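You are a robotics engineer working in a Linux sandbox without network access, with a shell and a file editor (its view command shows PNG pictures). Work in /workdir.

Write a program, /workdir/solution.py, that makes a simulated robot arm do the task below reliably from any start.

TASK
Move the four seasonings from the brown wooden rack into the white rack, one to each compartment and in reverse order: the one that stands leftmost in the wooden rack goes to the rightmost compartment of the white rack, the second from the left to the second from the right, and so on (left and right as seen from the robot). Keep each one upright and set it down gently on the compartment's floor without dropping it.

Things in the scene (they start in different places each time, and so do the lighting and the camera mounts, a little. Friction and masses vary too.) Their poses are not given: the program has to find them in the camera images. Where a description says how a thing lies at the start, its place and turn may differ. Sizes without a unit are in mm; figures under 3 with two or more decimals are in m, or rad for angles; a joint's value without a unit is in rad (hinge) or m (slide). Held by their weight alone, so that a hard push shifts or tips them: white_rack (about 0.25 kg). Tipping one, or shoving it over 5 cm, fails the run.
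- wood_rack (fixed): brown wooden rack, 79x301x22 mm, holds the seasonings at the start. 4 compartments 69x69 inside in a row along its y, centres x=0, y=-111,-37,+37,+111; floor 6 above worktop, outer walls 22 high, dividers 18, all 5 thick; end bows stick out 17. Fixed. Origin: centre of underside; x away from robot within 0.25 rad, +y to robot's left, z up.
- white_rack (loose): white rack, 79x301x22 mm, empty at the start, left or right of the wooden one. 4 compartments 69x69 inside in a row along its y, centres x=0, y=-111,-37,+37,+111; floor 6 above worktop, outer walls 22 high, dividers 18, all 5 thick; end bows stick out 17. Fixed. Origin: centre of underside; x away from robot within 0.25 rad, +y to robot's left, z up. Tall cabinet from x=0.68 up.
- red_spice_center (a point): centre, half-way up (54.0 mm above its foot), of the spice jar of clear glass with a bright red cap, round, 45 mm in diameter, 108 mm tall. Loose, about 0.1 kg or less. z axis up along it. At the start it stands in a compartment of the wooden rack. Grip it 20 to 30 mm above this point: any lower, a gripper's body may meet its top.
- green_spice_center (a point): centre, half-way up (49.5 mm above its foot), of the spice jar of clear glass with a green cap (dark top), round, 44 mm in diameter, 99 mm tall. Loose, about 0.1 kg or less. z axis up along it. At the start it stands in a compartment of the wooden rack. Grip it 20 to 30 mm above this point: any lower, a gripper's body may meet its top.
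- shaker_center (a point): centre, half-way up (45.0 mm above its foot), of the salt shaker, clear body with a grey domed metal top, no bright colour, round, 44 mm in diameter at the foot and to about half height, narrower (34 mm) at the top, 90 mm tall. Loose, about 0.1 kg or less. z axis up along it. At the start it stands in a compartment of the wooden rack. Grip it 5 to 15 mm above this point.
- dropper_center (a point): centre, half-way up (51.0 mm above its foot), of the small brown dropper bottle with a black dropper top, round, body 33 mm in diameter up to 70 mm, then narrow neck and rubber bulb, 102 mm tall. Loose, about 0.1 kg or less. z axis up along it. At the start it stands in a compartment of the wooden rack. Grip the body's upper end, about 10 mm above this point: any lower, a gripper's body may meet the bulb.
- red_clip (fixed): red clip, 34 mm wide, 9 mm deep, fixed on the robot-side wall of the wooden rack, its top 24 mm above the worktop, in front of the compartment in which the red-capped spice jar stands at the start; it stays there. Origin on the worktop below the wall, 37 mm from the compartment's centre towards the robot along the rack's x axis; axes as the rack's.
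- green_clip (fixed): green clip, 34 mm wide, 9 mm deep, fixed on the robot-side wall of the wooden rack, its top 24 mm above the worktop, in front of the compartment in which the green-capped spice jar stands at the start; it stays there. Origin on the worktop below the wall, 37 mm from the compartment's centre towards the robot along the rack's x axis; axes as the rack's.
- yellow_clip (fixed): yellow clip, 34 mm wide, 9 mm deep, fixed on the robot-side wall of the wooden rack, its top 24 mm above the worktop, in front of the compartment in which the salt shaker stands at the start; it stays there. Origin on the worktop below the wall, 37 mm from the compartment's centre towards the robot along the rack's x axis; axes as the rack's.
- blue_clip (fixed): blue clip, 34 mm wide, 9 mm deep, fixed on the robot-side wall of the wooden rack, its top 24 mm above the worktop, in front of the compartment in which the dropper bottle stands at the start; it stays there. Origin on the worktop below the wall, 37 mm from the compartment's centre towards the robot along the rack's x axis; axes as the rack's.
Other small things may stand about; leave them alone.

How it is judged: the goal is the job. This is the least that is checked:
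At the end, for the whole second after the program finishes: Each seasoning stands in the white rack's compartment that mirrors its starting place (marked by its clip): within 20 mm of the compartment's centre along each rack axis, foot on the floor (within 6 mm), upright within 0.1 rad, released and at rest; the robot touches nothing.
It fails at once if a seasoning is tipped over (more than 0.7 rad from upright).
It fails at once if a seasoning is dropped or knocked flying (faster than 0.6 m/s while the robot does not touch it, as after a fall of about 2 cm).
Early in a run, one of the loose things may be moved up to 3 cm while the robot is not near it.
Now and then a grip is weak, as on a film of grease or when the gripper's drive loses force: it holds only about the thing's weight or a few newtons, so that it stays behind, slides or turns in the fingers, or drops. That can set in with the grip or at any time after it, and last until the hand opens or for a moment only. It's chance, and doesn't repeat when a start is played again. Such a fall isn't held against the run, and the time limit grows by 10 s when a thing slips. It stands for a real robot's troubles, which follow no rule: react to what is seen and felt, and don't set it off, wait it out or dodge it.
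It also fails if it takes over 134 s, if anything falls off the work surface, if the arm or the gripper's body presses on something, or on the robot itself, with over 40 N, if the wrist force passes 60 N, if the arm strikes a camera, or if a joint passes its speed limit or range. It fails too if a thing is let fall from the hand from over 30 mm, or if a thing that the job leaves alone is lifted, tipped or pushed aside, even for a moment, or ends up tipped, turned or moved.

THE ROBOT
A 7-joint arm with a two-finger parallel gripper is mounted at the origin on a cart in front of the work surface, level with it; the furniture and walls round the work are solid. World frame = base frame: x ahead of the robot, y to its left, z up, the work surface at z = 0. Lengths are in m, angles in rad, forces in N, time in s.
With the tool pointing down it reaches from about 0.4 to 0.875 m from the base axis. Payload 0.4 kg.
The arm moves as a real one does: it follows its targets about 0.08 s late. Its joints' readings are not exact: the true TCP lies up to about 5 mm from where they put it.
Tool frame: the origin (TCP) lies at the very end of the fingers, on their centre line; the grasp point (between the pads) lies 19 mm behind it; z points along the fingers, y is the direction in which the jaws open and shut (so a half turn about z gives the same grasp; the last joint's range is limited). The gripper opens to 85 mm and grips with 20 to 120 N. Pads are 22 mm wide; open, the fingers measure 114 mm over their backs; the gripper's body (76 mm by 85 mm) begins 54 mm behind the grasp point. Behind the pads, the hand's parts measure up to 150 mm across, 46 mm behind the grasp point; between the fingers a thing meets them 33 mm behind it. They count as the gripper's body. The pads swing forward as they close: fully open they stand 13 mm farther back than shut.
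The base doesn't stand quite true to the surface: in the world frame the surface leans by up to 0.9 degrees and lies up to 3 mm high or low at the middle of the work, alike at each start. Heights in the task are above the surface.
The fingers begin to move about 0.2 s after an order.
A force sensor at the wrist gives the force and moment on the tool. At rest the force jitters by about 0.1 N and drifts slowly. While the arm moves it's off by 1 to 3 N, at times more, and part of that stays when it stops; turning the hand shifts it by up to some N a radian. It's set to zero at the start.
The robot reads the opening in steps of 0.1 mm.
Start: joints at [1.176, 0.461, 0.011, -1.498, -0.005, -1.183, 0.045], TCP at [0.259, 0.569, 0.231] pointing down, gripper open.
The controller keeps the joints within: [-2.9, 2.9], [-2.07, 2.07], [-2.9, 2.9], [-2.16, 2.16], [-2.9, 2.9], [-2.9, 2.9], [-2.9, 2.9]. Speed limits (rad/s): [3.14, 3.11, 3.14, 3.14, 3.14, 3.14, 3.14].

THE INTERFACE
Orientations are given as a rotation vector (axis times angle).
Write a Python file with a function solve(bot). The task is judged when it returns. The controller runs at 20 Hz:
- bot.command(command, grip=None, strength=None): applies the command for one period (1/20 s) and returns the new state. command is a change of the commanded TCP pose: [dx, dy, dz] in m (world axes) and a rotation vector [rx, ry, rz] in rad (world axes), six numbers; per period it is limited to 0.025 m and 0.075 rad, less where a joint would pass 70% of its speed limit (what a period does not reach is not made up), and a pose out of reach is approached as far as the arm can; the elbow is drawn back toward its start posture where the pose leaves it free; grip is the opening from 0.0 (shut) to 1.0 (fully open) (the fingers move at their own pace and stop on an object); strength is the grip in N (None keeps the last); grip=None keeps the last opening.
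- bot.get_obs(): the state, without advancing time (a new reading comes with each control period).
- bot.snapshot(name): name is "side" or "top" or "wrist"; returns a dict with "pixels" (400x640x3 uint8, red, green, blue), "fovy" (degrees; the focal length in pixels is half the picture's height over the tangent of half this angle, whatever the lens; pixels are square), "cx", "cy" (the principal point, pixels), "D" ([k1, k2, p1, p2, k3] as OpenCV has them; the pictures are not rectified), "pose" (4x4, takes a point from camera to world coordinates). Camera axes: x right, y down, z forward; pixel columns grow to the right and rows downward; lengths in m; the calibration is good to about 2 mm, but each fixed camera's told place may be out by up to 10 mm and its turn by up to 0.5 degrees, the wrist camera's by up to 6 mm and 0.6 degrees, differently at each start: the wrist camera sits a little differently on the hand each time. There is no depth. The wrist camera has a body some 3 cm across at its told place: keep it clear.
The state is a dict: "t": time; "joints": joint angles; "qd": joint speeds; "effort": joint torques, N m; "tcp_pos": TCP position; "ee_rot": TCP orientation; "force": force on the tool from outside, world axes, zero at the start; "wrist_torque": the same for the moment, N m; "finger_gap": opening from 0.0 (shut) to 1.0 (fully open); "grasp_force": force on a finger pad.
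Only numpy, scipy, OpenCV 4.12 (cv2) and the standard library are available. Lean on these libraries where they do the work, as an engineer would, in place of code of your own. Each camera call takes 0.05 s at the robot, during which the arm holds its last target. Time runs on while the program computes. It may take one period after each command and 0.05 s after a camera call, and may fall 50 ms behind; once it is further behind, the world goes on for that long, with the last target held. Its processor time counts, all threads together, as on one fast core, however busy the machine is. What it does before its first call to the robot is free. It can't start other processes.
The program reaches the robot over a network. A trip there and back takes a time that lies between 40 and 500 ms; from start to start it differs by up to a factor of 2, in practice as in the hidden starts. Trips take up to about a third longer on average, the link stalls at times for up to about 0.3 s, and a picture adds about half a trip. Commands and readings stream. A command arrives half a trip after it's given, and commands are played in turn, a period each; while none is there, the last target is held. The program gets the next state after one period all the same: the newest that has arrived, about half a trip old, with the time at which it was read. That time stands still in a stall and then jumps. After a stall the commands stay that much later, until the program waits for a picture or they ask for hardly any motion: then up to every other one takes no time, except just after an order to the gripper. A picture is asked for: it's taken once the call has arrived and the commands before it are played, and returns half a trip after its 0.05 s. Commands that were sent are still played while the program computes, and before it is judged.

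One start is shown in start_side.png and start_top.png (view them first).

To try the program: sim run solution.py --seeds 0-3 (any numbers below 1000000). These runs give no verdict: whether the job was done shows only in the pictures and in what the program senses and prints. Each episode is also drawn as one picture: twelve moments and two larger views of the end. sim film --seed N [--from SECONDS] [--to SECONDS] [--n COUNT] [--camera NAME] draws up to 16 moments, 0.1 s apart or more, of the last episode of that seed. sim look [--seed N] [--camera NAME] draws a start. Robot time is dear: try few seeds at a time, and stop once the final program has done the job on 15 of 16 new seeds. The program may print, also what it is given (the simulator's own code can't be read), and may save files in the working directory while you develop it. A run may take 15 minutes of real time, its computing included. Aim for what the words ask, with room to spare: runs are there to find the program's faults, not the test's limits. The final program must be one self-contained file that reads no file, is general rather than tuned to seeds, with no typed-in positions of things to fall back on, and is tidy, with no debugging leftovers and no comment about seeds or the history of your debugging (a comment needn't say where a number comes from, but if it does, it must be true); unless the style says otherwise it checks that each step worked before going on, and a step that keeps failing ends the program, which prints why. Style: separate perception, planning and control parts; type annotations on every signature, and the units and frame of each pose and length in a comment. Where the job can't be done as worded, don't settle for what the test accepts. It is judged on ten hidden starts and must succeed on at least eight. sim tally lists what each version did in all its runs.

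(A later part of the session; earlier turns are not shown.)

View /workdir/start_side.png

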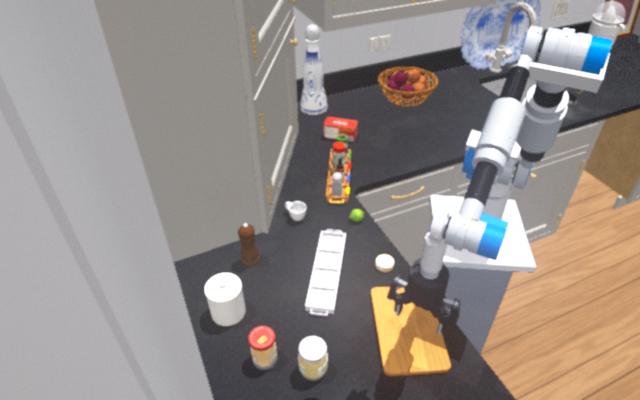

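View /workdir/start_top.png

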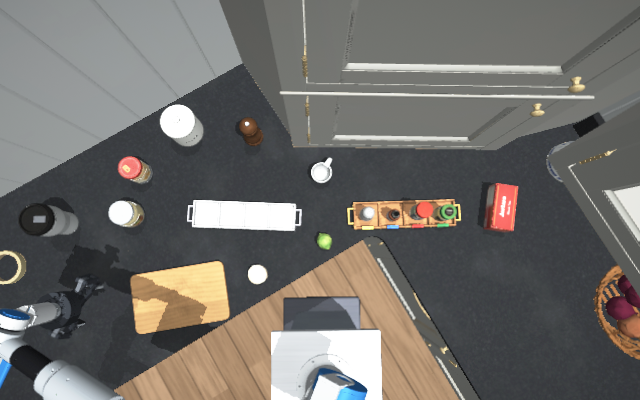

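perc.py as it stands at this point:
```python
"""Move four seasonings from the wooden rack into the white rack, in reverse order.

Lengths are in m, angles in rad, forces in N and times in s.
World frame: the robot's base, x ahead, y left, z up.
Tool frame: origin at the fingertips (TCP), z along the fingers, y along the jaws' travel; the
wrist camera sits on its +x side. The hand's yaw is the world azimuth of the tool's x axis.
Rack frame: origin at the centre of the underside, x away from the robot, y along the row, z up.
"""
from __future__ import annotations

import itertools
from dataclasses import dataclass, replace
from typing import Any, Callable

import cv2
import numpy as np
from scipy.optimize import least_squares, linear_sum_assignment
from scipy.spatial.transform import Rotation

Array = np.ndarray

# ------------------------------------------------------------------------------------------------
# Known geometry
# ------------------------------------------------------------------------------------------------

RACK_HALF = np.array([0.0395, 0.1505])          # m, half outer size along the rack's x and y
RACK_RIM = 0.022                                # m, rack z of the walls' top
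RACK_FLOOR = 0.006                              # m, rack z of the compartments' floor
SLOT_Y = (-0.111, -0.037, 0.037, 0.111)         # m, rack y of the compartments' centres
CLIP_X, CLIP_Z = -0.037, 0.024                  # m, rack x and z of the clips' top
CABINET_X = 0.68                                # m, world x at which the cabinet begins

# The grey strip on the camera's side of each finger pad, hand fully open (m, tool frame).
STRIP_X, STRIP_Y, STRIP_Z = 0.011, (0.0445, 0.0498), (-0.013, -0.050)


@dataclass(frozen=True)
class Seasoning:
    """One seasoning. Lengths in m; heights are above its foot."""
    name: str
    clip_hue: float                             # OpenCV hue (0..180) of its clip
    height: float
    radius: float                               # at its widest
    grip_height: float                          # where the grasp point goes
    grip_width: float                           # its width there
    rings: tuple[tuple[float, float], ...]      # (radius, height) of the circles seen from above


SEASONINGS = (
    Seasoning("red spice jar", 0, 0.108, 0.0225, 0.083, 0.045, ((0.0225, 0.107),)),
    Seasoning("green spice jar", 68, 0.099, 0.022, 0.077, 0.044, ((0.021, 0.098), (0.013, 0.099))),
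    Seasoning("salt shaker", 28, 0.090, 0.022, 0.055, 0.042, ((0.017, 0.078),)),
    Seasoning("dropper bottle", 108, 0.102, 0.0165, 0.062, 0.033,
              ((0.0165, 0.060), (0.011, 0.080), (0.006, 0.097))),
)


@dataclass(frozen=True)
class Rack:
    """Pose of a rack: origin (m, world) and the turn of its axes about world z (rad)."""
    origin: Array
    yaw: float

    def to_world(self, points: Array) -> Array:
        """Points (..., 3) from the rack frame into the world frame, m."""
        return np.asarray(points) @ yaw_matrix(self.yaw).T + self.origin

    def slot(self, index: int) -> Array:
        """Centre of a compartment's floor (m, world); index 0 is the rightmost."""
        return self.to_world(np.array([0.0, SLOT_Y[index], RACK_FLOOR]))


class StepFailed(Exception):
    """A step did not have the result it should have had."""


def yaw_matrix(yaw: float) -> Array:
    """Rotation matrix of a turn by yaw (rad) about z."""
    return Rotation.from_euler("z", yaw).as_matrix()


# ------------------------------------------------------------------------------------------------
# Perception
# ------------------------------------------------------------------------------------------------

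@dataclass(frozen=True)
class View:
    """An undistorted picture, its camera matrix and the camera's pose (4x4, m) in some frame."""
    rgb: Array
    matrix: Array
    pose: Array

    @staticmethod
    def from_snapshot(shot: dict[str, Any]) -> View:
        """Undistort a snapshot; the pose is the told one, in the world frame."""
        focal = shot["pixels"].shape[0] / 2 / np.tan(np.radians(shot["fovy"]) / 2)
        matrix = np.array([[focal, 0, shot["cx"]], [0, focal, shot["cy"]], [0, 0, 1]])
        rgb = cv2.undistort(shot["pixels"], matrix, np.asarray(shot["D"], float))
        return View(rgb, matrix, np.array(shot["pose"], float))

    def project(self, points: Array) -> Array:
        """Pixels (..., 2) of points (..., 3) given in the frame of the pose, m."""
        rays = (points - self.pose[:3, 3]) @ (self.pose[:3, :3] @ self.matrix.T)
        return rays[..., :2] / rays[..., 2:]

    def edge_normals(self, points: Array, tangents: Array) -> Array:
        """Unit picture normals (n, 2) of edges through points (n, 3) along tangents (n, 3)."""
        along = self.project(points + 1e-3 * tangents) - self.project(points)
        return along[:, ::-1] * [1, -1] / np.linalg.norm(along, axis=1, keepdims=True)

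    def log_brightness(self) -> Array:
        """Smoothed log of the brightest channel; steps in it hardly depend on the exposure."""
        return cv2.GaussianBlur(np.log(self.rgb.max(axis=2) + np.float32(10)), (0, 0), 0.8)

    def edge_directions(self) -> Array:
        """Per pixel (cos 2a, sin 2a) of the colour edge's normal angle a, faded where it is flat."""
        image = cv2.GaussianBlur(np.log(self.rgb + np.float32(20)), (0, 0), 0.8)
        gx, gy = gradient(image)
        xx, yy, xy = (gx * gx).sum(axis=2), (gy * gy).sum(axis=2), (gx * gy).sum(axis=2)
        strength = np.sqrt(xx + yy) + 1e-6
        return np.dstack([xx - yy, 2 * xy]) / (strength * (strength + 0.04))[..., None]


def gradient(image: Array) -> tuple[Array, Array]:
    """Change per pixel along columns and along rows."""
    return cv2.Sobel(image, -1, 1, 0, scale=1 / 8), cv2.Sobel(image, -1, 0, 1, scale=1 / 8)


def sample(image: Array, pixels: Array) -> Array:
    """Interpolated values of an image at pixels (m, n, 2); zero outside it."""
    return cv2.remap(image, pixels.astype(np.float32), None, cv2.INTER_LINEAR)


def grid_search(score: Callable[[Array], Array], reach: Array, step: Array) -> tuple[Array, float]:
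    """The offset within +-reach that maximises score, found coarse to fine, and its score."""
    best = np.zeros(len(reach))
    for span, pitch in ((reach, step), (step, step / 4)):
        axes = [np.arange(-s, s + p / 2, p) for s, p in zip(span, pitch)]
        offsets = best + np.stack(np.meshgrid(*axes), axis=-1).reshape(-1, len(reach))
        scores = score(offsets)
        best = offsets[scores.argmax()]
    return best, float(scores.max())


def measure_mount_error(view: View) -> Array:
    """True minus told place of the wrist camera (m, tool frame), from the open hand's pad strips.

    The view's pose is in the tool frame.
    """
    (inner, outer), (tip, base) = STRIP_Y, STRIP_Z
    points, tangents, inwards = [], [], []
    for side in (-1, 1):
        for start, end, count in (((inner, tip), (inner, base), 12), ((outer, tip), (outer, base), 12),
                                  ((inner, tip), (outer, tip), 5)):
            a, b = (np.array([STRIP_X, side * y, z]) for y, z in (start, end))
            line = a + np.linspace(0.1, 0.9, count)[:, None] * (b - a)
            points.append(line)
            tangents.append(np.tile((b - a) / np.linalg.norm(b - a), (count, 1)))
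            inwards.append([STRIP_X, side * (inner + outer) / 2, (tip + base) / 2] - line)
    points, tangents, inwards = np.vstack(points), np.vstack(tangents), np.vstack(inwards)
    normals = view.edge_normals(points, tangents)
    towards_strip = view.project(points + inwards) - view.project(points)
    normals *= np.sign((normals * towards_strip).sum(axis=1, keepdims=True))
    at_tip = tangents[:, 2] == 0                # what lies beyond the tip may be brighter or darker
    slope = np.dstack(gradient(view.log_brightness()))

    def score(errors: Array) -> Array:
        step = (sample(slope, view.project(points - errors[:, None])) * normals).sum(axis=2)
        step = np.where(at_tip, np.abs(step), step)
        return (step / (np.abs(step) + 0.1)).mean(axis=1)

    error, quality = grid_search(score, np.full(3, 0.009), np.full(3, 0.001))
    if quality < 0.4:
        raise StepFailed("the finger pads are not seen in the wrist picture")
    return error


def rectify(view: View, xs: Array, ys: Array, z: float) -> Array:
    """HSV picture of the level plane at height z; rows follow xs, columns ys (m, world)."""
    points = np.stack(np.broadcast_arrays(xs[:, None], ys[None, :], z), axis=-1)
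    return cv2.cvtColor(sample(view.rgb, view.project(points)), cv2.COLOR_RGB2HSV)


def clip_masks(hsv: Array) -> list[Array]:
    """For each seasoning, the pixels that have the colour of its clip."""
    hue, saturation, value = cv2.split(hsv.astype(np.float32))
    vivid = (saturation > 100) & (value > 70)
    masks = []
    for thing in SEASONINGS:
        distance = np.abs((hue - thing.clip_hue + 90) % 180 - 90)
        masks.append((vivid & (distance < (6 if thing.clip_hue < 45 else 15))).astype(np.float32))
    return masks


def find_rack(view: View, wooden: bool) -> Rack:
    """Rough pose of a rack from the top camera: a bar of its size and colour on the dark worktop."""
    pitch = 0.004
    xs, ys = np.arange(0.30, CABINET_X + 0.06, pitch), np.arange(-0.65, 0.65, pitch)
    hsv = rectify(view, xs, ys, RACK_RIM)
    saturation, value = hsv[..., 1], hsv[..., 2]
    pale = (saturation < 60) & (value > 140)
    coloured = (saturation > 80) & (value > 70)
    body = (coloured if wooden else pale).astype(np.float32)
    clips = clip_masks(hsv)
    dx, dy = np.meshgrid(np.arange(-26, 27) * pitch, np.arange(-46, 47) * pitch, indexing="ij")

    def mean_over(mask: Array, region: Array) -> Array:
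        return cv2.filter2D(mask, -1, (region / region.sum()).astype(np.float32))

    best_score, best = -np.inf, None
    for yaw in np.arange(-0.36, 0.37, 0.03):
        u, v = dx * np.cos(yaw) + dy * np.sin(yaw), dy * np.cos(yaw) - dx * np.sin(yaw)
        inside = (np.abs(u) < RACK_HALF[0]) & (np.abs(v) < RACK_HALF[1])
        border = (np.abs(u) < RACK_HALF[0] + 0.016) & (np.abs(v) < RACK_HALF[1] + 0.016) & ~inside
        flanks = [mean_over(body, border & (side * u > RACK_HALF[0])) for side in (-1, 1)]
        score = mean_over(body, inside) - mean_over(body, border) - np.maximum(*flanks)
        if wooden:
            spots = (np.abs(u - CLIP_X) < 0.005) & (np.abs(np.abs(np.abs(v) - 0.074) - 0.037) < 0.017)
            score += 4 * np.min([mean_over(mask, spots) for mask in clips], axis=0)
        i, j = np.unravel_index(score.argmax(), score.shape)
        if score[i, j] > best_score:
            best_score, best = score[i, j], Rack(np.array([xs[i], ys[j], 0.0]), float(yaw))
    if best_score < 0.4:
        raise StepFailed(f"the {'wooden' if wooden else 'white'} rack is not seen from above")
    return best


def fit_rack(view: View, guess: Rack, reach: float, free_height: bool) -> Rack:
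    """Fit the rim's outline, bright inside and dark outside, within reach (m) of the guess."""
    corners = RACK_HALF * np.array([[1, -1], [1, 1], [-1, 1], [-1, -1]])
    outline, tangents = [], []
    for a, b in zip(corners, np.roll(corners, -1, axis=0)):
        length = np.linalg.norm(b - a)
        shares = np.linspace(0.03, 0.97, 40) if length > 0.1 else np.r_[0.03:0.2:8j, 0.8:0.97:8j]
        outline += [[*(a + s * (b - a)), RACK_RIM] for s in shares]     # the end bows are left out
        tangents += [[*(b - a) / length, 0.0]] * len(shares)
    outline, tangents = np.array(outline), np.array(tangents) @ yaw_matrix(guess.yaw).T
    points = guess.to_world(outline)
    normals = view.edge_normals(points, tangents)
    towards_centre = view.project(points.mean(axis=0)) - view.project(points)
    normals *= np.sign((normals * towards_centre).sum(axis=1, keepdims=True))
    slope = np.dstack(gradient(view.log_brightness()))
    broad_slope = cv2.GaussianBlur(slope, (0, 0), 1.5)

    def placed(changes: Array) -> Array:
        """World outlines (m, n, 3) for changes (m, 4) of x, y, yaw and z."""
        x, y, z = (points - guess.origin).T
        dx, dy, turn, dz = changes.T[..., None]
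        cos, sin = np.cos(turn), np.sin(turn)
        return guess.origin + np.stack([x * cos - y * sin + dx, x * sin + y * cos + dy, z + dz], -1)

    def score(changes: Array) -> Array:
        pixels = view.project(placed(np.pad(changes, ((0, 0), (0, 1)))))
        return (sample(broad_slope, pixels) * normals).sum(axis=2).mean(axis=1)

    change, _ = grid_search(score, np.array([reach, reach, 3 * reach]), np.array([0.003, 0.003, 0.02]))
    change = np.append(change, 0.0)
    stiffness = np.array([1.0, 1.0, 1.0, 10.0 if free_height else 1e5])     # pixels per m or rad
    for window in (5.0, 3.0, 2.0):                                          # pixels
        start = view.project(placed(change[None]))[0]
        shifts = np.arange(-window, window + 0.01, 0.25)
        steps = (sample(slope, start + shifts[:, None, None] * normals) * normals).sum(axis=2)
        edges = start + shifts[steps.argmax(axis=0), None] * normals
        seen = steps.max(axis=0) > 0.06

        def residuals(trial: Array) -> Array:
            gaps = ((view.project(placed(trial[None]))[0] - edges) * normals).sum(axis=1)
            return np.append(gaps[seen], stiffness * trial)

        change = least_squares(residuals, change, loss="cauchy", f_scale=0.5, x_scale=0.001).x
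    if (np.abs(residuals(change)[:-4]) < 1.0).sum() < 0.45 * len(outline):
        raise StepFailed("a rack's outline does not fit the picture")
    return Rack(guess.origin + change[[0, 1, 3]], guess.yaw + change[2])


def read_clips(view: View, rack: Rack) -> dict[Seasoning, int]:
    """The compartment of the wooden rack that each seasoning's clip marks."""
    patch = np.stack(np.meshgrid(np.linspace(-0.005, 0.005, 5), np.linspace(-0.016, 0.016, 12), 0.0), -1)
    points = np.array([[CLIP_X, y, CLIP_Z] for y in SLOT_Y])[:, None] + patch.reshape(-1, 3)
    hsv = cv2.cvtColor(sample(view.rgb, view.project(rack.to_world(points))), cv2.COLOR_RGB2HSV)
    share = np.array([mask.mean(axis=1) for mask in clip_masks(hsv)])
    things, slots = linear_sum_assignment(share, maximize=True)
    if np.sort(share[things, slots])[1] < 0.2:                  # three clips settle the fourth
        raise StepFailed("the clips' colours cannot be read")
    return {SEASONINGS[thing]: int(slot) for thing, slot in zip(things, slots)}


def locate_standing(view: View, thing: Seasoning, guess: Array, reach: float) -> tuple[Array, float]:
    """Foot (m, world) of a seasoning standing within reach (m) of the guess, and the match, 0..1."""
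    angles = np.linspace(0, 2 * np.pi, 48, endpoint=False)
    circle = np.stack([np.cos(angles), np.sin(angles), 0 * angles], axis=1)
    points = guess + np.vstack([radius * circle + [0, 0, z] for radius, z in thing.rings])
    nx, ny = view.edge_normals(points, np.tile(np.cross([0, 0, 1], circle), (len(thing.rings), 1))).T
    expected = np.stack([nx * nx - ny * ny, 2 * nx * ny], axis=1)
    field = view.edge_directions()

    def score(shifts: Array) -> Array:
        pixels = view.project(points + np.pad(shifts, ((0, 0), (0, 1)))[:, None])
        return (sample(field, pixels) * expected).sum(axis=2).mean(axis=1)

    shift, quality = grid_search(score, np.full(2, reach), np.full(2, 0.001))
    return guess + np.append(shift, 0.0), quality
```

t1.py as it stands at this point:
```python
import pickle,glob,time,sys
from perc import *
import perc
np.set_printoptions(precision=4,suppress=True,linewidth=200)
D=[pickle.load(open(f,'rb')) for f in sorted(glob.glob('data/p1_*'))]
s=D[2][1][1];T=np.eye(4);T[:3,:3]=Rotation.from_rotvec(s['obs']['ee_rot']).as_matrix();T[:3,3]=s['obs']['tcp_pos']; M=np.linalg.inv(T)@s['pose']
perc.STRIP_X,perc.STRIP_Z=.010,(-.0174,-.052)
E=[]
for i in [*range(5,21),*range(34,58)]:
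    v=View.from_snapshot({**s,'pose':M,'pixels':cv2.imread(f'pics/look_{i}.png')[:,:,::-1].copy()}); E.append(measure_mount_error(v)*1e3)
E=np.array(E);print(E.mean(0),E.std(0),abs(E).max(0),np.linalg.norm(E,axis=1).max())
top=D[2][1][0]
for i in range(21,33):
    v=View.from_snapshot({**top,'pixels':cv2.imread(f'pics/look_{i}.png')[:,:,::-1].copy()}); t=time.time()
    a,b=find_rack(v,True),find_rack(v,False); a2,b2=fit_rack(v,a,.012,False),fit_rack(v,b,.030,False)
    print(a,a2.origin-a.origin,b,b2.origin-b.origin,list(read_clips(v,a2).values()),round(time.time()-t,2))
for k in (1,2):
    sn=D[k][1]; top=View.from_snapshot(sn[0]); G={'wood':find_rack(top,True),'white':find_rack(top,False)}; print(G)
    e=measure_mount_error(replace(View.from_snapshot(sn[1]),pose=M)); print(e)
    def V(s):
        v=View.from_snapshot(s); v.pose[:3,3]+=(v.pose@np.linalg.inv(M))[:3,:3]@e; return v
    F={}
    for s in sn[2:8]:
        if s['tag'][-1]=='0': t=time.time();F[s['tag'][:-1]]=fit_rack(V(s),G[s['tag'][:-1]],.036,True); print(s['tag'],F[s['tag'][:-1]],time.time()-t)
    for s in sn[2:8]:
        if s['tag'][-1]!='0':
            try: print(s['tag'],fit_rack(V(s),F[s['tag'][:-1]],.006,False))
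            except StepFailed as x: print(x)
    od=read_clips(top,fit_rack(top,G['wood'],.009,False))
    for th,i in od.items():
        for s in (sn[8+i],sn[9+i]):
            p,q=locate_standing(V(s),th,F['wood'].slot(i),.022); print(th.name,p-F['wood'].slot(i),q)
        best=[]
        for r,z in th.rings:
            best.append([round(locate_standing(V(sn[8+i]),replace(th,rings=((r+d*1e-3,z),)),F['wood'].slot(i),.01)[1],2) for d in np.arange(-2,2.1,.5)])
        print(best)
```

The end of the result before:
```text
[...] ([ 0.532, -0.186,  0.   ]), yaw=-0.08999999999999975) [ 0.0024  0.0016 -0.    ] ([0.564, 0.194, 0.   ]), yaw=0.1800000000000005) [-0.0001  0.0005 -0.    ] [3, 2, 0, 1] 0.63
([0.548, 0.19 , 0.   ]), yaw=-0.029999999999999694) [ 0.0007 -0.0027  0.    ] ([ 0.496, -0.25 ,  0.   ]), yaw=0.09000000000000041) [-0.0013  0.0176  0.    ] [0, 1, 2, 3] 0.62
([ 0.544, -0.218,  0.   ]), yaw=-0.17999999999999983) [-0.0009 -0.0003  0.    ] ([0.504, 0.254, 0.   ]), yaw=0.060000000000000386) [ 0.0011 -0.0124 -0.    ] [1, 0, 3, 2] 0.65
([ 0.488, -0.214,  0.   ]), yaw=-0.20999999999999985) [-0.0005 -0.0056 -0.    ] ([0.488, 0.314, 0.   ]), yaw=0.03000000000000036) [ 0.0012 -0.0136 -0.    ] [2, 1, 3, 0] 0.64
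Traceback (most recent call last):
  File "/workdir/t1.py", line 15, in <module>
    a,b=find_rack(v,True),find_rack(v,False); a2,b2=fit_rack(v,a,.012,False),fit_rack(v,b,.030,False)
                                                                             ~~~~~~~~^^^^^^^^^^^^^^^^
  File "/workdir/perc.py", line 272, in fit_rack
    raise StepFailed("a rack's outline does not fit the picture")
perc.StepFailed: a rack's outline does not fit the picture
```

```bash
cd /workdir; python3 - <<'E'
s=open('perc.py').read()
s=s.replace("STRIP_X, STRIP_Y, STRIP_Z = 0.011, (0.0445, 0.0498), (-0.013, -0.050)","STRIP_X, STRIP_Y, STRIP_Z = 0.0108, (0.0445, 0.0498), (-0.0165, -0.051)")
s=s.replace("np.array([reach, reach, 3 * reach])","np.array([reach, reach, 2 * reach])")
open('perc.py','w').write(s)
s=open('t1.py').read()
s=s.replace("perc.STRIP_X,perc.STRIP_Z=.010,(-.0174,-.052)\n","")
a=s.index("    a,b=find_rack"); b=s.index("for k in (1,2)")
s=s[:a]+'''    a,b=find_rack(v,True),find_rack(v,False); print(list(read_clips(v,a).values()),end=' ')
    im=cv2.resize(v.rgb[:,:,::-1],None,fx=2,fy=2)
    for r in (a,b): cv2.polylines(im,[(v.project(r.to_world(np.c_[RACK_HALF*np.array([[1,-1],[1,1],[-1,1],[-1,-1]]),[.022]*4]))*2+.5).round().astype('i4')],True,(255,0,255))
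    ims.append(im[290:530,290:930+60])
cv2.imwrite('pics/v.png',np.vstack([np.hstack(ims[i:i+3]) for i in range(0,12,3)]))
'''+s[b:]
s=s.replace("top=D[2][1][0]","top=D[2][1][0];ims=[]").replace("fit_rack(top,G['wood'],.009,False)","G['wood']")
open('t1.py','w').write(s)
E
python3 t1.py 2>&1 | sed 's/Rack(origin=array//g'
```

View /workdir/pics/v.png

```text
[ 0.05   -0.7    -0.0938] [2.9215 2.3138 2.7293] [5.25 5.25 5.  ] 6.299801584177073
[2, 1, 3, 0] [1, 3, 2, 0] [0, 1, 2, 3] [0, 1, 2, 3] [0, 2, 1, 3] [1, 3, 0, 2] [3, 2, 0, 1] [0, 1, 2, 3] [1, 0, 3, 2] [2, 1, 3, 0] [1, 2, 0, 3] [0, 2, 1, 3] {'wood': ([ 0.48 , -0.218,  0.   ]), yaw=0.21000000000000052), 'white': ([0.492, 0.25 , 0.   ]), yaw=-0.05999999999999972)}
[0.0022 0.0027 0.0002]
white0 ([0.5225, 0.2524, 0.0017]), yaw=np.float64(-0.03824851998718218)) 0.05604696273803711
wood0 ([ 0.4913, -0.2308,  0.001 ]), yaw=np.float64(0.23117663925664178)) 0.05291485786437988
white+ ([0.5223, 0.2505, 0.0017]), yaw=np.float64(-0.038985061710215416))
white- ([0.5235, 0.2527, 0.0017]), yaw=np.float64(-0.040326329517041064))
wood+ ([ 0.4911, -0.2326,  0.001 ]), yaw=np.float64(0.23159824996975886))
wood- ([ 0.4919, -0.2312,  0.001 ]), yaw=np.float64(0.23085085352297613))
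red spice jar [ 0.0003 -0.003   0.    ] 0.5779853462261436
red spice jar [-0.0002 -0.0037  0.    ] 0.5353983711957188
[[0.35, 0.45, 0.67, 0.71, 0.58, 0.49, 0.49, 0.5, 0.48]]
green spice jar [ 0.    -0.005  0.   ] 0.7211418549257046
green spice jar [ 0.     -0.0052  0.    ] 0.7443686359061079
[[0.4, 0.4, 0.4, 0.6, 0.77, 0.75, 0.61, 0.56, 0.48], [0.53, 0.54, 0.61, 0.66, 0.67, 0.63, 0.48, 0.37, 0.34]]
salt shaker [-0.0022  0.001   0.    ] 0.7369939762644369
salt shaker [-0.0022  0.0015  0.    ] 0.6616085960523889
[[0.49, 0.53, 0.55, 0.66, 0.74, 0.74, 0.73, 0.58, 0.41]]
dropper bottle [-0.0007 -0.005   0.    ] 0.7344014025751249
dropper bottle [-0.0007 -0.0042  0.    ] 0.5379542147162903
[[0.67, 0.66, 0.71, 0.73, 0.77, 0.64, 0.48, 0.38, 0.39], [0.64, 0.62, 0.64, 0.67, 0.68, 0.67, 0.64, 0.66, 0.65], [0.32, 0.37, 0.43, 0.51, 0.8, 0.86, 0.78, 0.64, 0.62]]
{'wood': ([0.54 , 0.118, 0.   ]), yaw=-0.23999999999999988), 'white': ([ 0.532, -0.27 ,  0.   ]), yaw=0.09000000000000041)}
[ 0.003  -0.0035  0.0012]
wood0 ([0.5359, 0.1229, 0.0024]), yaw=np.float64(-0.23408704353533663)) 0.0755302906036377
white0 ([ 0.5355, -0.2828,  0.0008]), yaw=np.float64(0.12341438077825094)) 0.05696511268615723
wood+ ([0.5325, 0.1207, 0.0024]), yaw=np.float64(-0.2345565186432678))
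wood- ([0.537 , 0.1206, 0.0024]), yaw=np.float64(-0.23578794901452915))
white+ ([ 0.5334, -0.287 ,  0.0008]), yaw=np.float64(0.1209845652273209))
white- ([ 0.5377, -0.2846,  0.0008]), yaw=np.float64(0.12126706993579496))
red spice jar [0.003  0.0008 0.    ] 0.7134859019195711
red spice jar [0.0032 0.0003 0.    ] 0.6016337020169197
[[0.42, 0.6, 0.74, 0.79, 0.71, 0.58, 0.53, 0.53, 0.51]]
green spice jar [-0.0012 -0.0047  0.    ] 0.7322522095677874
green spice jar [-0.0015 -0.0052  0.    ] 0.7612275545231905
[[0.38, 0.41, 0.43, 0.63, 0.76, 0.73, 0.59, 0.55, 0.47], [0.58, 0.59, 0.63, 0.73, 0.72, 0.67, 0.51, 0.37, 0.39]]
salt shaker [-0.0005 -0.006   0.    ] 0.7761772439992517
salt shaker [-0.0005 -0.0052  0.    ] 0.5366526624298819
[[0.51, 0.55, 0.59, 0.73, 0.78, 0.69, 0.62, 0.65, 0.62]]
dropper bottle [ 0.0012 -0.005   0.    ] 0.7748200592504051
dropper bottle [ 0.001 -0.005  0.   ] 0.57792155893863
[[0.76, 0.76, 0.8, 0.82, 0.88, 0.83, 0.67, 0.52, 0.5], [0.73, 0.71, 0.74, 0.78, 0.76, 0.77, 0.77, 0.76, 0.77], [0.38, 0.41, 0.56, 0.62, 0.7, 0.71, 0.84, 0.69, 0.74]]
```

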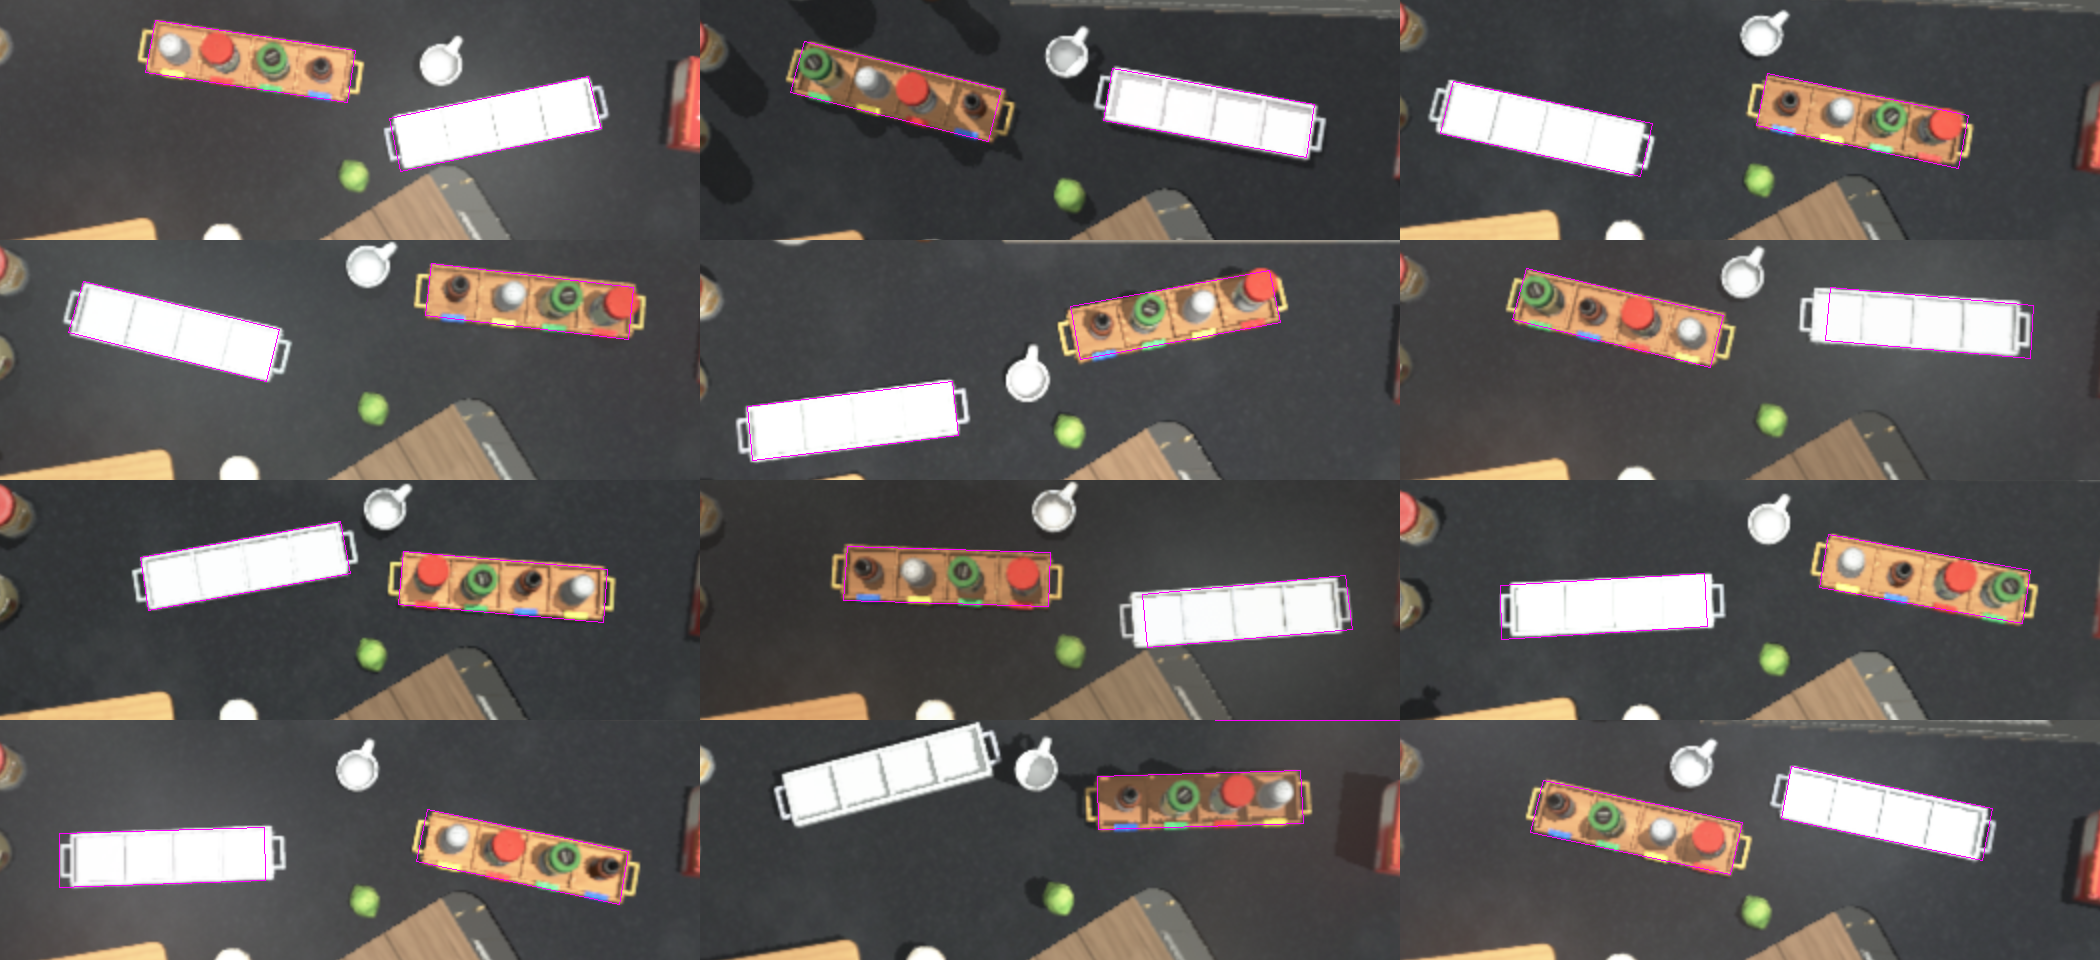

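```bash
cd /workdir; python3 - <<'E'
s=open('perc.py').read()
s=s.replace("np.arange(0.30, CABINET_X + 0.06, pitch)","np.arange(0.28, CABINET_X + 0.08, pitch)")
s=s.replace("""        score = mean_over(body, inside) - mean_over(body, border) - np.maximum(*flanks)
""","""        beside_bows = border & (np.abs(u) > 0.026) & (np.abs(u) < RACK_HALF[0])
        score = mean_over(body, inside) - np.maximum(*flanks) - 0.5 * mean_over(body, beside_bows)
""")
s=s.replace("""        i, j = np.unravel_index(score""","""        score[(xs < 0.35) | (xs > CABINET_X - RACK_HALF[0])] = -np.inf      # no rack fits there
        i, j = np.unravel_index(score""")
s=s.replace("0.045, ((0.0225, 0.107),)","0.045, ((0.022, 0.107),)").replace("(0.006, 0.097)","(0.0065, 0.097)")
open('perc.py','w').write(s)
E
python3 t1.py 2>&1 | head -2
cat > ctl.py <<'E'


# ------------------------------------------------------------------------------------------------
# Planning
# ------------------------------------------------------------------------------------------------

PADS_BEHIND_TCP = 0.019                         # m, tool z from the grasp point to the TCP
CAMERA_OUT = 0.072                              # m, tool x of the wrist camera
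TALLEST = max(thing.height for thing in SEASONINGS)
LOOK_HEIGHT = TALLEST + 0.035                   # m, TCP above the racks' floor, hand empty
SURVEY_HEIGHT = 0.22                            # m, world z of the TCP to see a whole rack
CARRY_HEIGHT = TALLEST + 0.030                  # m, carried foot above the racks' floor
JAW_PLAY = 0.018                                # m, opening beyond a seasoning's width
WANTED_CLEARANCE = 0.010                        # m, of the hand from the cabinet and neighbours
WRIST_TRAVEL = 2.55                             # rad, hand's yaw off the arm's bearing, either way


def heading(yaw: float) -> Array:
    """Level unit vector (world) at azimuth yaw (rad)."""
    return np.array([np.cos(yaw), np.sin(yaw), 0.0])


def above(point: Array, height: float) -> Array:
    """The point height (m) above the given one (m, world)."""
    return point + np.array([0.0, 0.0, height])


def hand_clearance(spot: Array, yaw: float, neighbours: list[Array]) -> float:
    """Least room (m) between the hand at spot and the cabinet or the neighbours (m, world)."""
    ahead, across = heading(yaw), heading(yaw + np.pi / 2)
    knuckle, thickness = 0.055, 0.020           # m: seen from above, the hand is a rounded bar
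    front = spot[0] + max(knuckle * abs(across[0]), CAMERA_OUT * ahead[0]) + thickness
    room = [CABINET_X - front]
    for other in neighbours:
        nearest = spot + across * np.clip((other - spot) @ across, -knuckle, knuckle)
        room.append(np.linalg.norm((other - nearest)[:2]) - thickness - 0.0225)
    return min(room)


def choose_yaw(spot: Array, row_yaw: float, neighbours: list[Array], yaw_now: float) -> float:
    """Hand yaw (rad) at spot (m, world): jaws across the row, unless the cabinet is too near."""
    bearing = np.arctan2(spot[1], spot[0])
    yaws = row_yaw + np.pi / 2 + np.pi / 24 * np.arange(-42, 19)
    yaws = yaws[np.abs(yaws - bearing) < WRIST_TRAVEL]

    def merit(yaw: float) -> float:
        room = min(hand_clearance(spot, yaw, neighbours), WANTED_CLEARANCE)
        return room - 0.003 * abs(np.cos(yaw - row_yaw)) - 0.0005 * abs(yaw - yaw_now)

    return float(max(yaws, key=merit))


def choose_order(slots: dict[Seasoning, int], wood: Rack, white: Rack) -> list[Seasoning]:
    """The order that leaves the hand most room, and among such the one with the shortest way first."""
    def room(rack: Rack, index: int, taken: list[int]) -> float:
        spot, neighbours = rack.slot(index), [rack.slot(i) for i in taken if abs(i - index) == 1]
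        key = (rack is wood, index, tuple(sorted(i for i in taken if abs(i - index) == 1)))
        if key not in known:
            yaw = choose_yaw(spot, rack.yaw, neighbours, 0.0)
            known[key] = min(hand_clearance(spot, yaw, neighbours), WANTED_CLEARANCE / 2)
        return known[key]

    def least_room(order: tuple[Seasoning, ...]) -> float:
        indices = [slots[thing] for thing in order]
        return min(min(room(wood, index, indices[n + 1:]),
                       room(white, mirrored(index), [mirrored(i) for i in indices[:n]]))
                   for n, index in enumerate(indices))

    known: dict[tuple, float] = {}
    by_way = sorted(slots, key=lambda thing: np.linalg.norm(wood.slot(slots[thing]) - white.origin))
    return list(max(itertools.permutations(by_way), key=least_room))


def mirrored(index: int) -> int:
    """The white rack's compartment for the seasoning from this compartment of the wooden one."""
    return len(SLOT_Y) - 1 - index


def survey_position(rack: Rack) -> Array:
    """TCP (m, world) from which the wrist camera, at the rack's yaw, looks down on the whole rack."""
    position = rack.origin - (CAMERA_OUT - 0.01) * heading(rack.yaw)
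    position[0] = np.clip(position[0], 0.42, CABINET_X - 0.13)
    position[2] = SURVEY_HEIGHT
    return position


def look_position(foot: Array, yaw: float) -> Array:
    """TCP (m, world) that puts the wrist camera over a seasoning's foot (m, world)."""
    position = above(foot, LOOK_HEIGHT) - (CAMERA_OUT - 0.01) * heading(yaw)
    position[0] = min(position[0], max(foot[0], CABINET_X - 0.09))
    return position


# ------------------------------------------------------------------------------------------------
# Control
# ------------------------------------------------------------------------------------------------

PERIOD = 0.05                                   # s
FULL_OPENING = 0.085                            # m
GRIP_STRENGTH = 40.0                            # N


class Arm:
    """Straight, smooth moves of the downward-pointing hand; positions in m, world frame."""

    def __init__(self, bot: Any) -> None:
        self.bot = bot
        self.state = bot.get_obs()
        self.target = np.array(self.state["tcp_pos"], float)
        x_axis = Rotation.from_rotvec(self.state["ee_rot"]).apply([1, 0, 0])
        self.yaw = float(np.arctan2(x_axis[1], x_axis[0]))

    @property
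    def position(self) -> Array:
        """The TCP as last read (m, world)."""
        return np.asarray(self.state["tcp_pos"])

    @property
    def gap(self) -> float:
        """The opening between the pads as last read (m)."""
        return self.state["finger_gap"] * FULL_OPENING

    def tool_pose(self) -> Array:
        """The tool frame in the world as last read (4x4, m)."""
        pose = np.eye(4)
        pose[:3, :3] = Rotation.from_rotvec(self.state["ee_rot"]).as_matrix()
        pose[:3, 3] = self.position
        return pose

    def step(self, target: Array, yaw: float, **gripper: float) -> None:
        """Command a TCP position (m, world) and yaw (rad) for one period."""
        self.state = self.bot.command([*(target - self.target), 0, 0, yaw - self.yaw], **gripper)
        self.target, self.yaw = target, yaw

    def hold(self, duration: float) -> None:
        """Keep the target for duration (s)."""
        for _ in range(round(duration / PERIOD)):
            self.step(self.target, self.yaw)

    def move(self, goal: Array, yaw: float | None = None, speed: float = 0.35,
             acceleration: float = 1.0, stop: Callable[[], bool] | None = None) -> bool:
        """Move to goal (m, world) and yaw (rad); False if stop() ended the move early."""
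        start, start_yaw = self.target, self.yaw
        turn = 0.0 if yaw is None else yaw - start_yaw
        distance = np.linalg.norm(goal - start)
        duration = np.pi * max(distance / speed / 2, np.sqrt(distance / acceleration / 2),
                               abs(turn) / 1.3 / 2, np.sqrt(abs(turn) / 4.0 / 2))
        count = max(int(np.ceil(duration / PERIOD)), 1)
        for n in range(1, count + 1):
            share = (1 - np.cos(np.pi * n / count)) / 2
            self.step(start + share * (goal - start), start_yaw + share * turn)
            if stop is not None and stop():
                return False
        return True

    def settle(self) -> None:
        """Wait until the arm rests at its target."""
        for n in range(40):
            self.hold(PERIOD)
            arrived = np.linalg.norm(self.position - self.target) < 0.004
            if n >= 2 and arrived and np.abs(self.state["qd"]).max() < 0.02:
                return
        raise StepFailed("the arm does not reach its target")

    def set_opening(self, opening: float) -> None:
        """Order the jaws to an opening (m) without waiting for them."""
        self.step(self.target, self.yaw, grip=opening / FULL_OPENING, strength=GRIP_STRENGTH)

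    def wait_for_jaws(self, done: Callable[[], bool]) -> bool:
        """Wait until done() holds and the jaws stand still; False if that does not happen."""
        gaps = []
        for _ in range(50):
            self.hold(PERIOD)
            gaps.append(self.gap if done() else np.nan)
            if len(gaps) >= 4 and np.ptp(gaps[-4:]) < 0.0005:
                return True
        return False

    def upward_force(self, periods: int = 4) -> float:
        """Mean world z force on the tool (N) while the arm holds still."""
        readings = []
        for _ in range(periods):
            self.hold(PERIOD)
            readings.append(self.state["force"][2])
        return float(np.mean(readings))

    def lower_until_touch(self, lowest: float, speed: float, threshold: float) -> bool:
        """Lower the TCP until the upward force grows by threshold (N), at most to world z lowest."""
        forces = [self.upward_force(2)] * 3
        while self.target[2] > lowest:
            time_read = self.state["t"]
            self.step(above(self.target, -speed * PERIOD), self.yaw)
            while self.state["t"] == time_read:     # do not go on blind while the link stalls
                self.hold(PERIOD)
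            forces.append(self.state["force"][2])
            if min(forces[-2:]) > np.median(forces[-14:-2]) + threshold:
                return True
        return False


class Cameras:
    """The robot's cameras, with the wrist camera's mount measured against the finger pads."""

    def __init__(self, arm: Arm) -> None:
        self.arm = arm
        view = View.from_snapshot(arm.bot.snapshot("wrist"))
        self.told_mount = np.linalg.inv(arm.tool_pose()) @ view.pose    # 4x4, m, tool frame
        self.mount = self.told_mount.copy()
        self.mount[:3, 3] += measure_mount_error(replace(view, pose=self.told_mount))

    def top(self) -> View:
        """A picture from the top camera, posed in the world frame."""
        return View.from_snapshot(self.arm.bot.snapshot("top"))

    def wrist(self) -> View:
        """A picture from the wrist camera once the arm rests, posed in the world frame."""
        self.arm.settle()
        view = View.from_snapshot(self.arm.bot.snapshot("wrist"))
        return replace(view, pose=view.pose @ np.linalg.inv(self.told_mount) @ self.mount)
E
cat > job.py <<'E'


class Job:
    def __init__(self, bot: Any) -> None:
        self.arm = Arm(bot)
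        self.cameras = Cameras(self.arm)
        top = self.cameras.top()
        self.wood, self.white = find_rack(top, wooden=True), find_rack(top, wooden=False)
        self.slots = read_clips(top, self.wood)

    def survey(self, rack):
        self.arm.move(survey_position(rack), rack.yaw)
        return fit_rack(self.cameras.wrist(), rack, 0.048, True)

    def run(self):
        arm=self.arm
        if self.white.origin[1]>self.wood.origin[1]:
            self.white=self.survey(self.white); self.wood=self.survey(self.wood)
        else:
            self.wood=self.survey(self.wood); self.white=self.survey(self.white)
        print(self.wood,self.white)
        feet={t:self.wood.slot(i) for t,i in self.slots.items()}
        for t in choose_order(self.slots,self.wood,self.white):
            others=[p for k,p in feet.items() if k!=t]
            yaw=choose_yaw(feet[t],self.wood.yaw,others,arm.yaw)
            op=2*t.radius+JAW_PLAY
            arm.set_opening(op)
            arm.move(look_position(feet[t],yaw),yaw)
            foot,q=locate_standing(self.cameras.wrist(),t,feet[t],.022)
            print(t.name,arm.state['t'],yaw,foot-feet[t],q)
            gh=t.grip_height-PADS_BEHIND_TCP
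            arm.move(above(foot,LOOK_HEIGHT)); arm.move(above(foot,gh),speed=.12); arm.settle()
            print(' err',arm.position-arm.target,arm.gap)
            arm.set_opening(0); ok=arm.wait_for_jaws(lambda:arm.state['grasp_force']>5); print(' grip',ok,arm.gap,arm.state['grasp_force'],arm.state['force'])
            self.cameras.wrist(); zg=arm.position[2]-foot[2]
            arm.move(above(foot,gh+.01),speed=.05); self.cameras.wrist()
            arm.move(above(foot,gh+CARRY_HEIGHT),speed=.2); self.cameras.wrist()
            goal=self.white.slot(mirrored(self.slots[t]))
            yaw=choose_yaw(goal,self.white.yaw,others,arm.yaw)
            arm.move(above(goal,gh+CARRY_HEIGHT),yaw,speed=.3,acceleration=.6); self.cameras.wrist()
            if arm.gap<.02: print('lost'); self.cameras.top(); return
            arm.move(above(goal,gh+.03),speed=.15); self.cameras.wrist()
            hit=arm.lower_until_touch(goal[2]+gh+.008,.025,4) or arm.lower_until_touch(goal[2]+gh-.006,.008,2)
            arm.hold(.2)
            print(' touch',hit,arm.position[2]-goal[2]-zg,arm.position-arm.target,arm.state['force'])
            arm.set_opening(op); arm.wait_for_jaws(lambda:arm.gap>op-.004)
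            arm.move(above(goal,LOOK_HEIGHT),speed=.2); arm.move(look_position(goal,yaw))
            p,q=locate_standing(self.cameras.wrist(),t,goal,.022); print(' placed',p-goal,q); feet[t]=p
def solve(bot):
    np.set_printoptions(precision=4,suppress=True)
    Job(bot).run()
E
cat > rec.py <<'E'


import pickle as _pk, time as _tm, traceback as _tb
_solve=solve
class _Rec:
    def __init__(s,b): s.b=b; s.log=[]; s.snaps=[]; s.f='data/r_%d.pkl'%int(_tm.time()*1e6); print('FILE',s.f); s.fh=open(s.f,'wb')
    def get_obs(s): return s.b.get_obs()
    def command(s,c,**k):
        o=s.b.command(c,**k); _pk.dump(('c',list(c),k,o),s.fh); s.fh.flush(); return o
    def snapshot(s,n):
        d=s.b.snapshot(n); _pk.dump(('s',n,d,s.b.get_obs()),s.fh); s.fh.flush(); return d
def solve(bot):
    np.set_printoptions(precision=4,suppress=True)
    _solve(_Rec(bot))
E
cat perc.py ctl.py job.py rec.py > dev.py; sim run dev.py --seeds 0-2
```

View /workdir/pics/v.png

```text
[ 0.05   -0.7    -0.0938] [2.9215 2.3138 2.7293] [5.25 5.25 5.  ] 6.299801584177073
[2, 1, 3, 0] [1, 3, 2, 0] [0, 1, 2, 3] [0, 1, 2, 3] [0, 2, 1, 3] [1, 3, 0, 2] [3, 2, 0, 1] [0, 1, 2, 3] [1, 0, 3, 2] [2, 1, 3, 0] [1, 2, 0, 3] [0, 2, 1, 3] {'wood': Rack(origin=array([ 0.48 , -0.218,  0.   ]), yaw=0.21000000000000052), 'white': Rack(origin=array([0.492, 0.27 , 0.   ]), yaw=-0.05999999999999972)}
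seed 0: stopped at 5.07 s: the program stopped with an error, or used up its computing time (5.07 s, 0.6 s of it while the program computed)
  peaks (forces smoothed over 0.04 s; joint_speed as a share of its limit): {'wrist_N': 0.77, 'joint_speed': 0.14}
  printed:
    Traceback (most recent call last):
      File "/workdir/dev.py", line 588, in solve
        _solve(_Rec(bot))
        ~~~~~~^^^^^^^^^^^
      File "/workdir/dev.py", line 574, in solve
        Job(bot).run()
        ~~~~~~~~~~~~^^
      File "/workdir/dev.py", line 543, in run
        self.wood=self.survey(self.wood); self.white=self.survey(self.white)
                  ~~~~~~~~~~~^^^^^^^^^^^
      File "/workdir/dev.py", line 536, in survey
        return fit_rack(self.cameras.wrist(), rack, 0.048, True)
                        ~~~~~~~~~~~~~~~~~~^^
      File "/workdir/dev.py", line 521, in wrist
        self.arm.settle()
        ~~~~~~~~~~~~~~~^^
      File "/workdir/dev.py", line 467, in settle
        raise StepFailed("the arm does not reach its target")
    program.StepFailed: the arm does not reach its target
    FILE data/r_1799221472649634.pkl
seed 1: stopped at 4.40 s: the program stopped with an error, or used up its computing time (4.4 s, 0.62 s of it while the program computed)
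  peaks (forces smoothed over 0.04 s; joint_speed as a share of its limit): {'wrist_N': 0.98, 'joint_speed': 0.17}
  printed:
    Traceback (most recent call last):
      File "/workdir/dev.py", line 588, in solve
        _solve(_Rec(bot))
        ~~~~~~^^^^^^^^^^^
      File "/workdir/dev.py", line 574, in solve
        Job(bot).run()
        ~~~~~~~~~~~~^^
      File "/workdir/dev.py", line 541, in run
        self.white=self.survey(self.white); self.wood=self.survey(self.wood)
                   ~~~~~~~~~~~^^^^^^^^^^^^
      File "/workdir/dev.py", line 536, in survey
        return fit_rack(self.cameras.wrist(), rack, 0.048, True)
                        ~~~~~~~~~~~~~~~~~~^^
      File "/workdir/dev.py", line 521, in wrist
        self.arm.settle()
        ~~~~~~~~~~~~~~~^^
      File "/workdir/dev.py", line 467, in settle
        raise StepFailed("the arm does not reach its target")
    program.StepFailed: the arm does not reach its target
    FILE data/r_1799221472650206.pkl
seed 2: stopped at 4.73 s: the program stopped with an error, or used up its computing time (4.73 s, 0.51 s of it while the program computed)
  peaks (forces smoothed over 0.04 s; joint_speed as a share of its limit): {'wrist_N': 0.85, 'joint_speed': 0.14}
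  printed:
    Traceback (most recent call last):
      File "/workdir/dev.py", line 588, in solve
        _solve(_Rec(bot))
        ~~~~~~^^^^^^^^^^^
      File "/workdir/dev.py", line 574, in solve
        Job(bot).run()
        ~~~~~~~~~~~~^^
      File "/workdir/dev.py", line 543, in run
        self.wood=self.survey(self.wood); self.white=self.survey(self.white)
                  ~~~~~~~~~~~^^^^^^^^^^^
      File "/workdir/dev.py", line 536, in survey
        return fit_rack(self.cameras.wrist(), rack, 0.048, True)
                        ~~~~~~~~~~~~~~~~~~^^
      File "/workdir/dev.py", line 521, in wrist
        self.arm.settle()
        ~~~~~~~~~~~~~~~^^
      File "/workdir/dev.py", line 467, in settle
        raise StepFailed("the arm does not reach its target")
    program.StepFailed: the arm does not reach its target
    FILE data/r_1799221473250461.pkl
seed 0 drawn, picture: /workdir/pics/film_12_0.png
seed 1 drawn, picture: /workdir/pics/film_12_1.png
seed 2 drawn, picture: /workdir/pics/film_12_2.png
3 run
```

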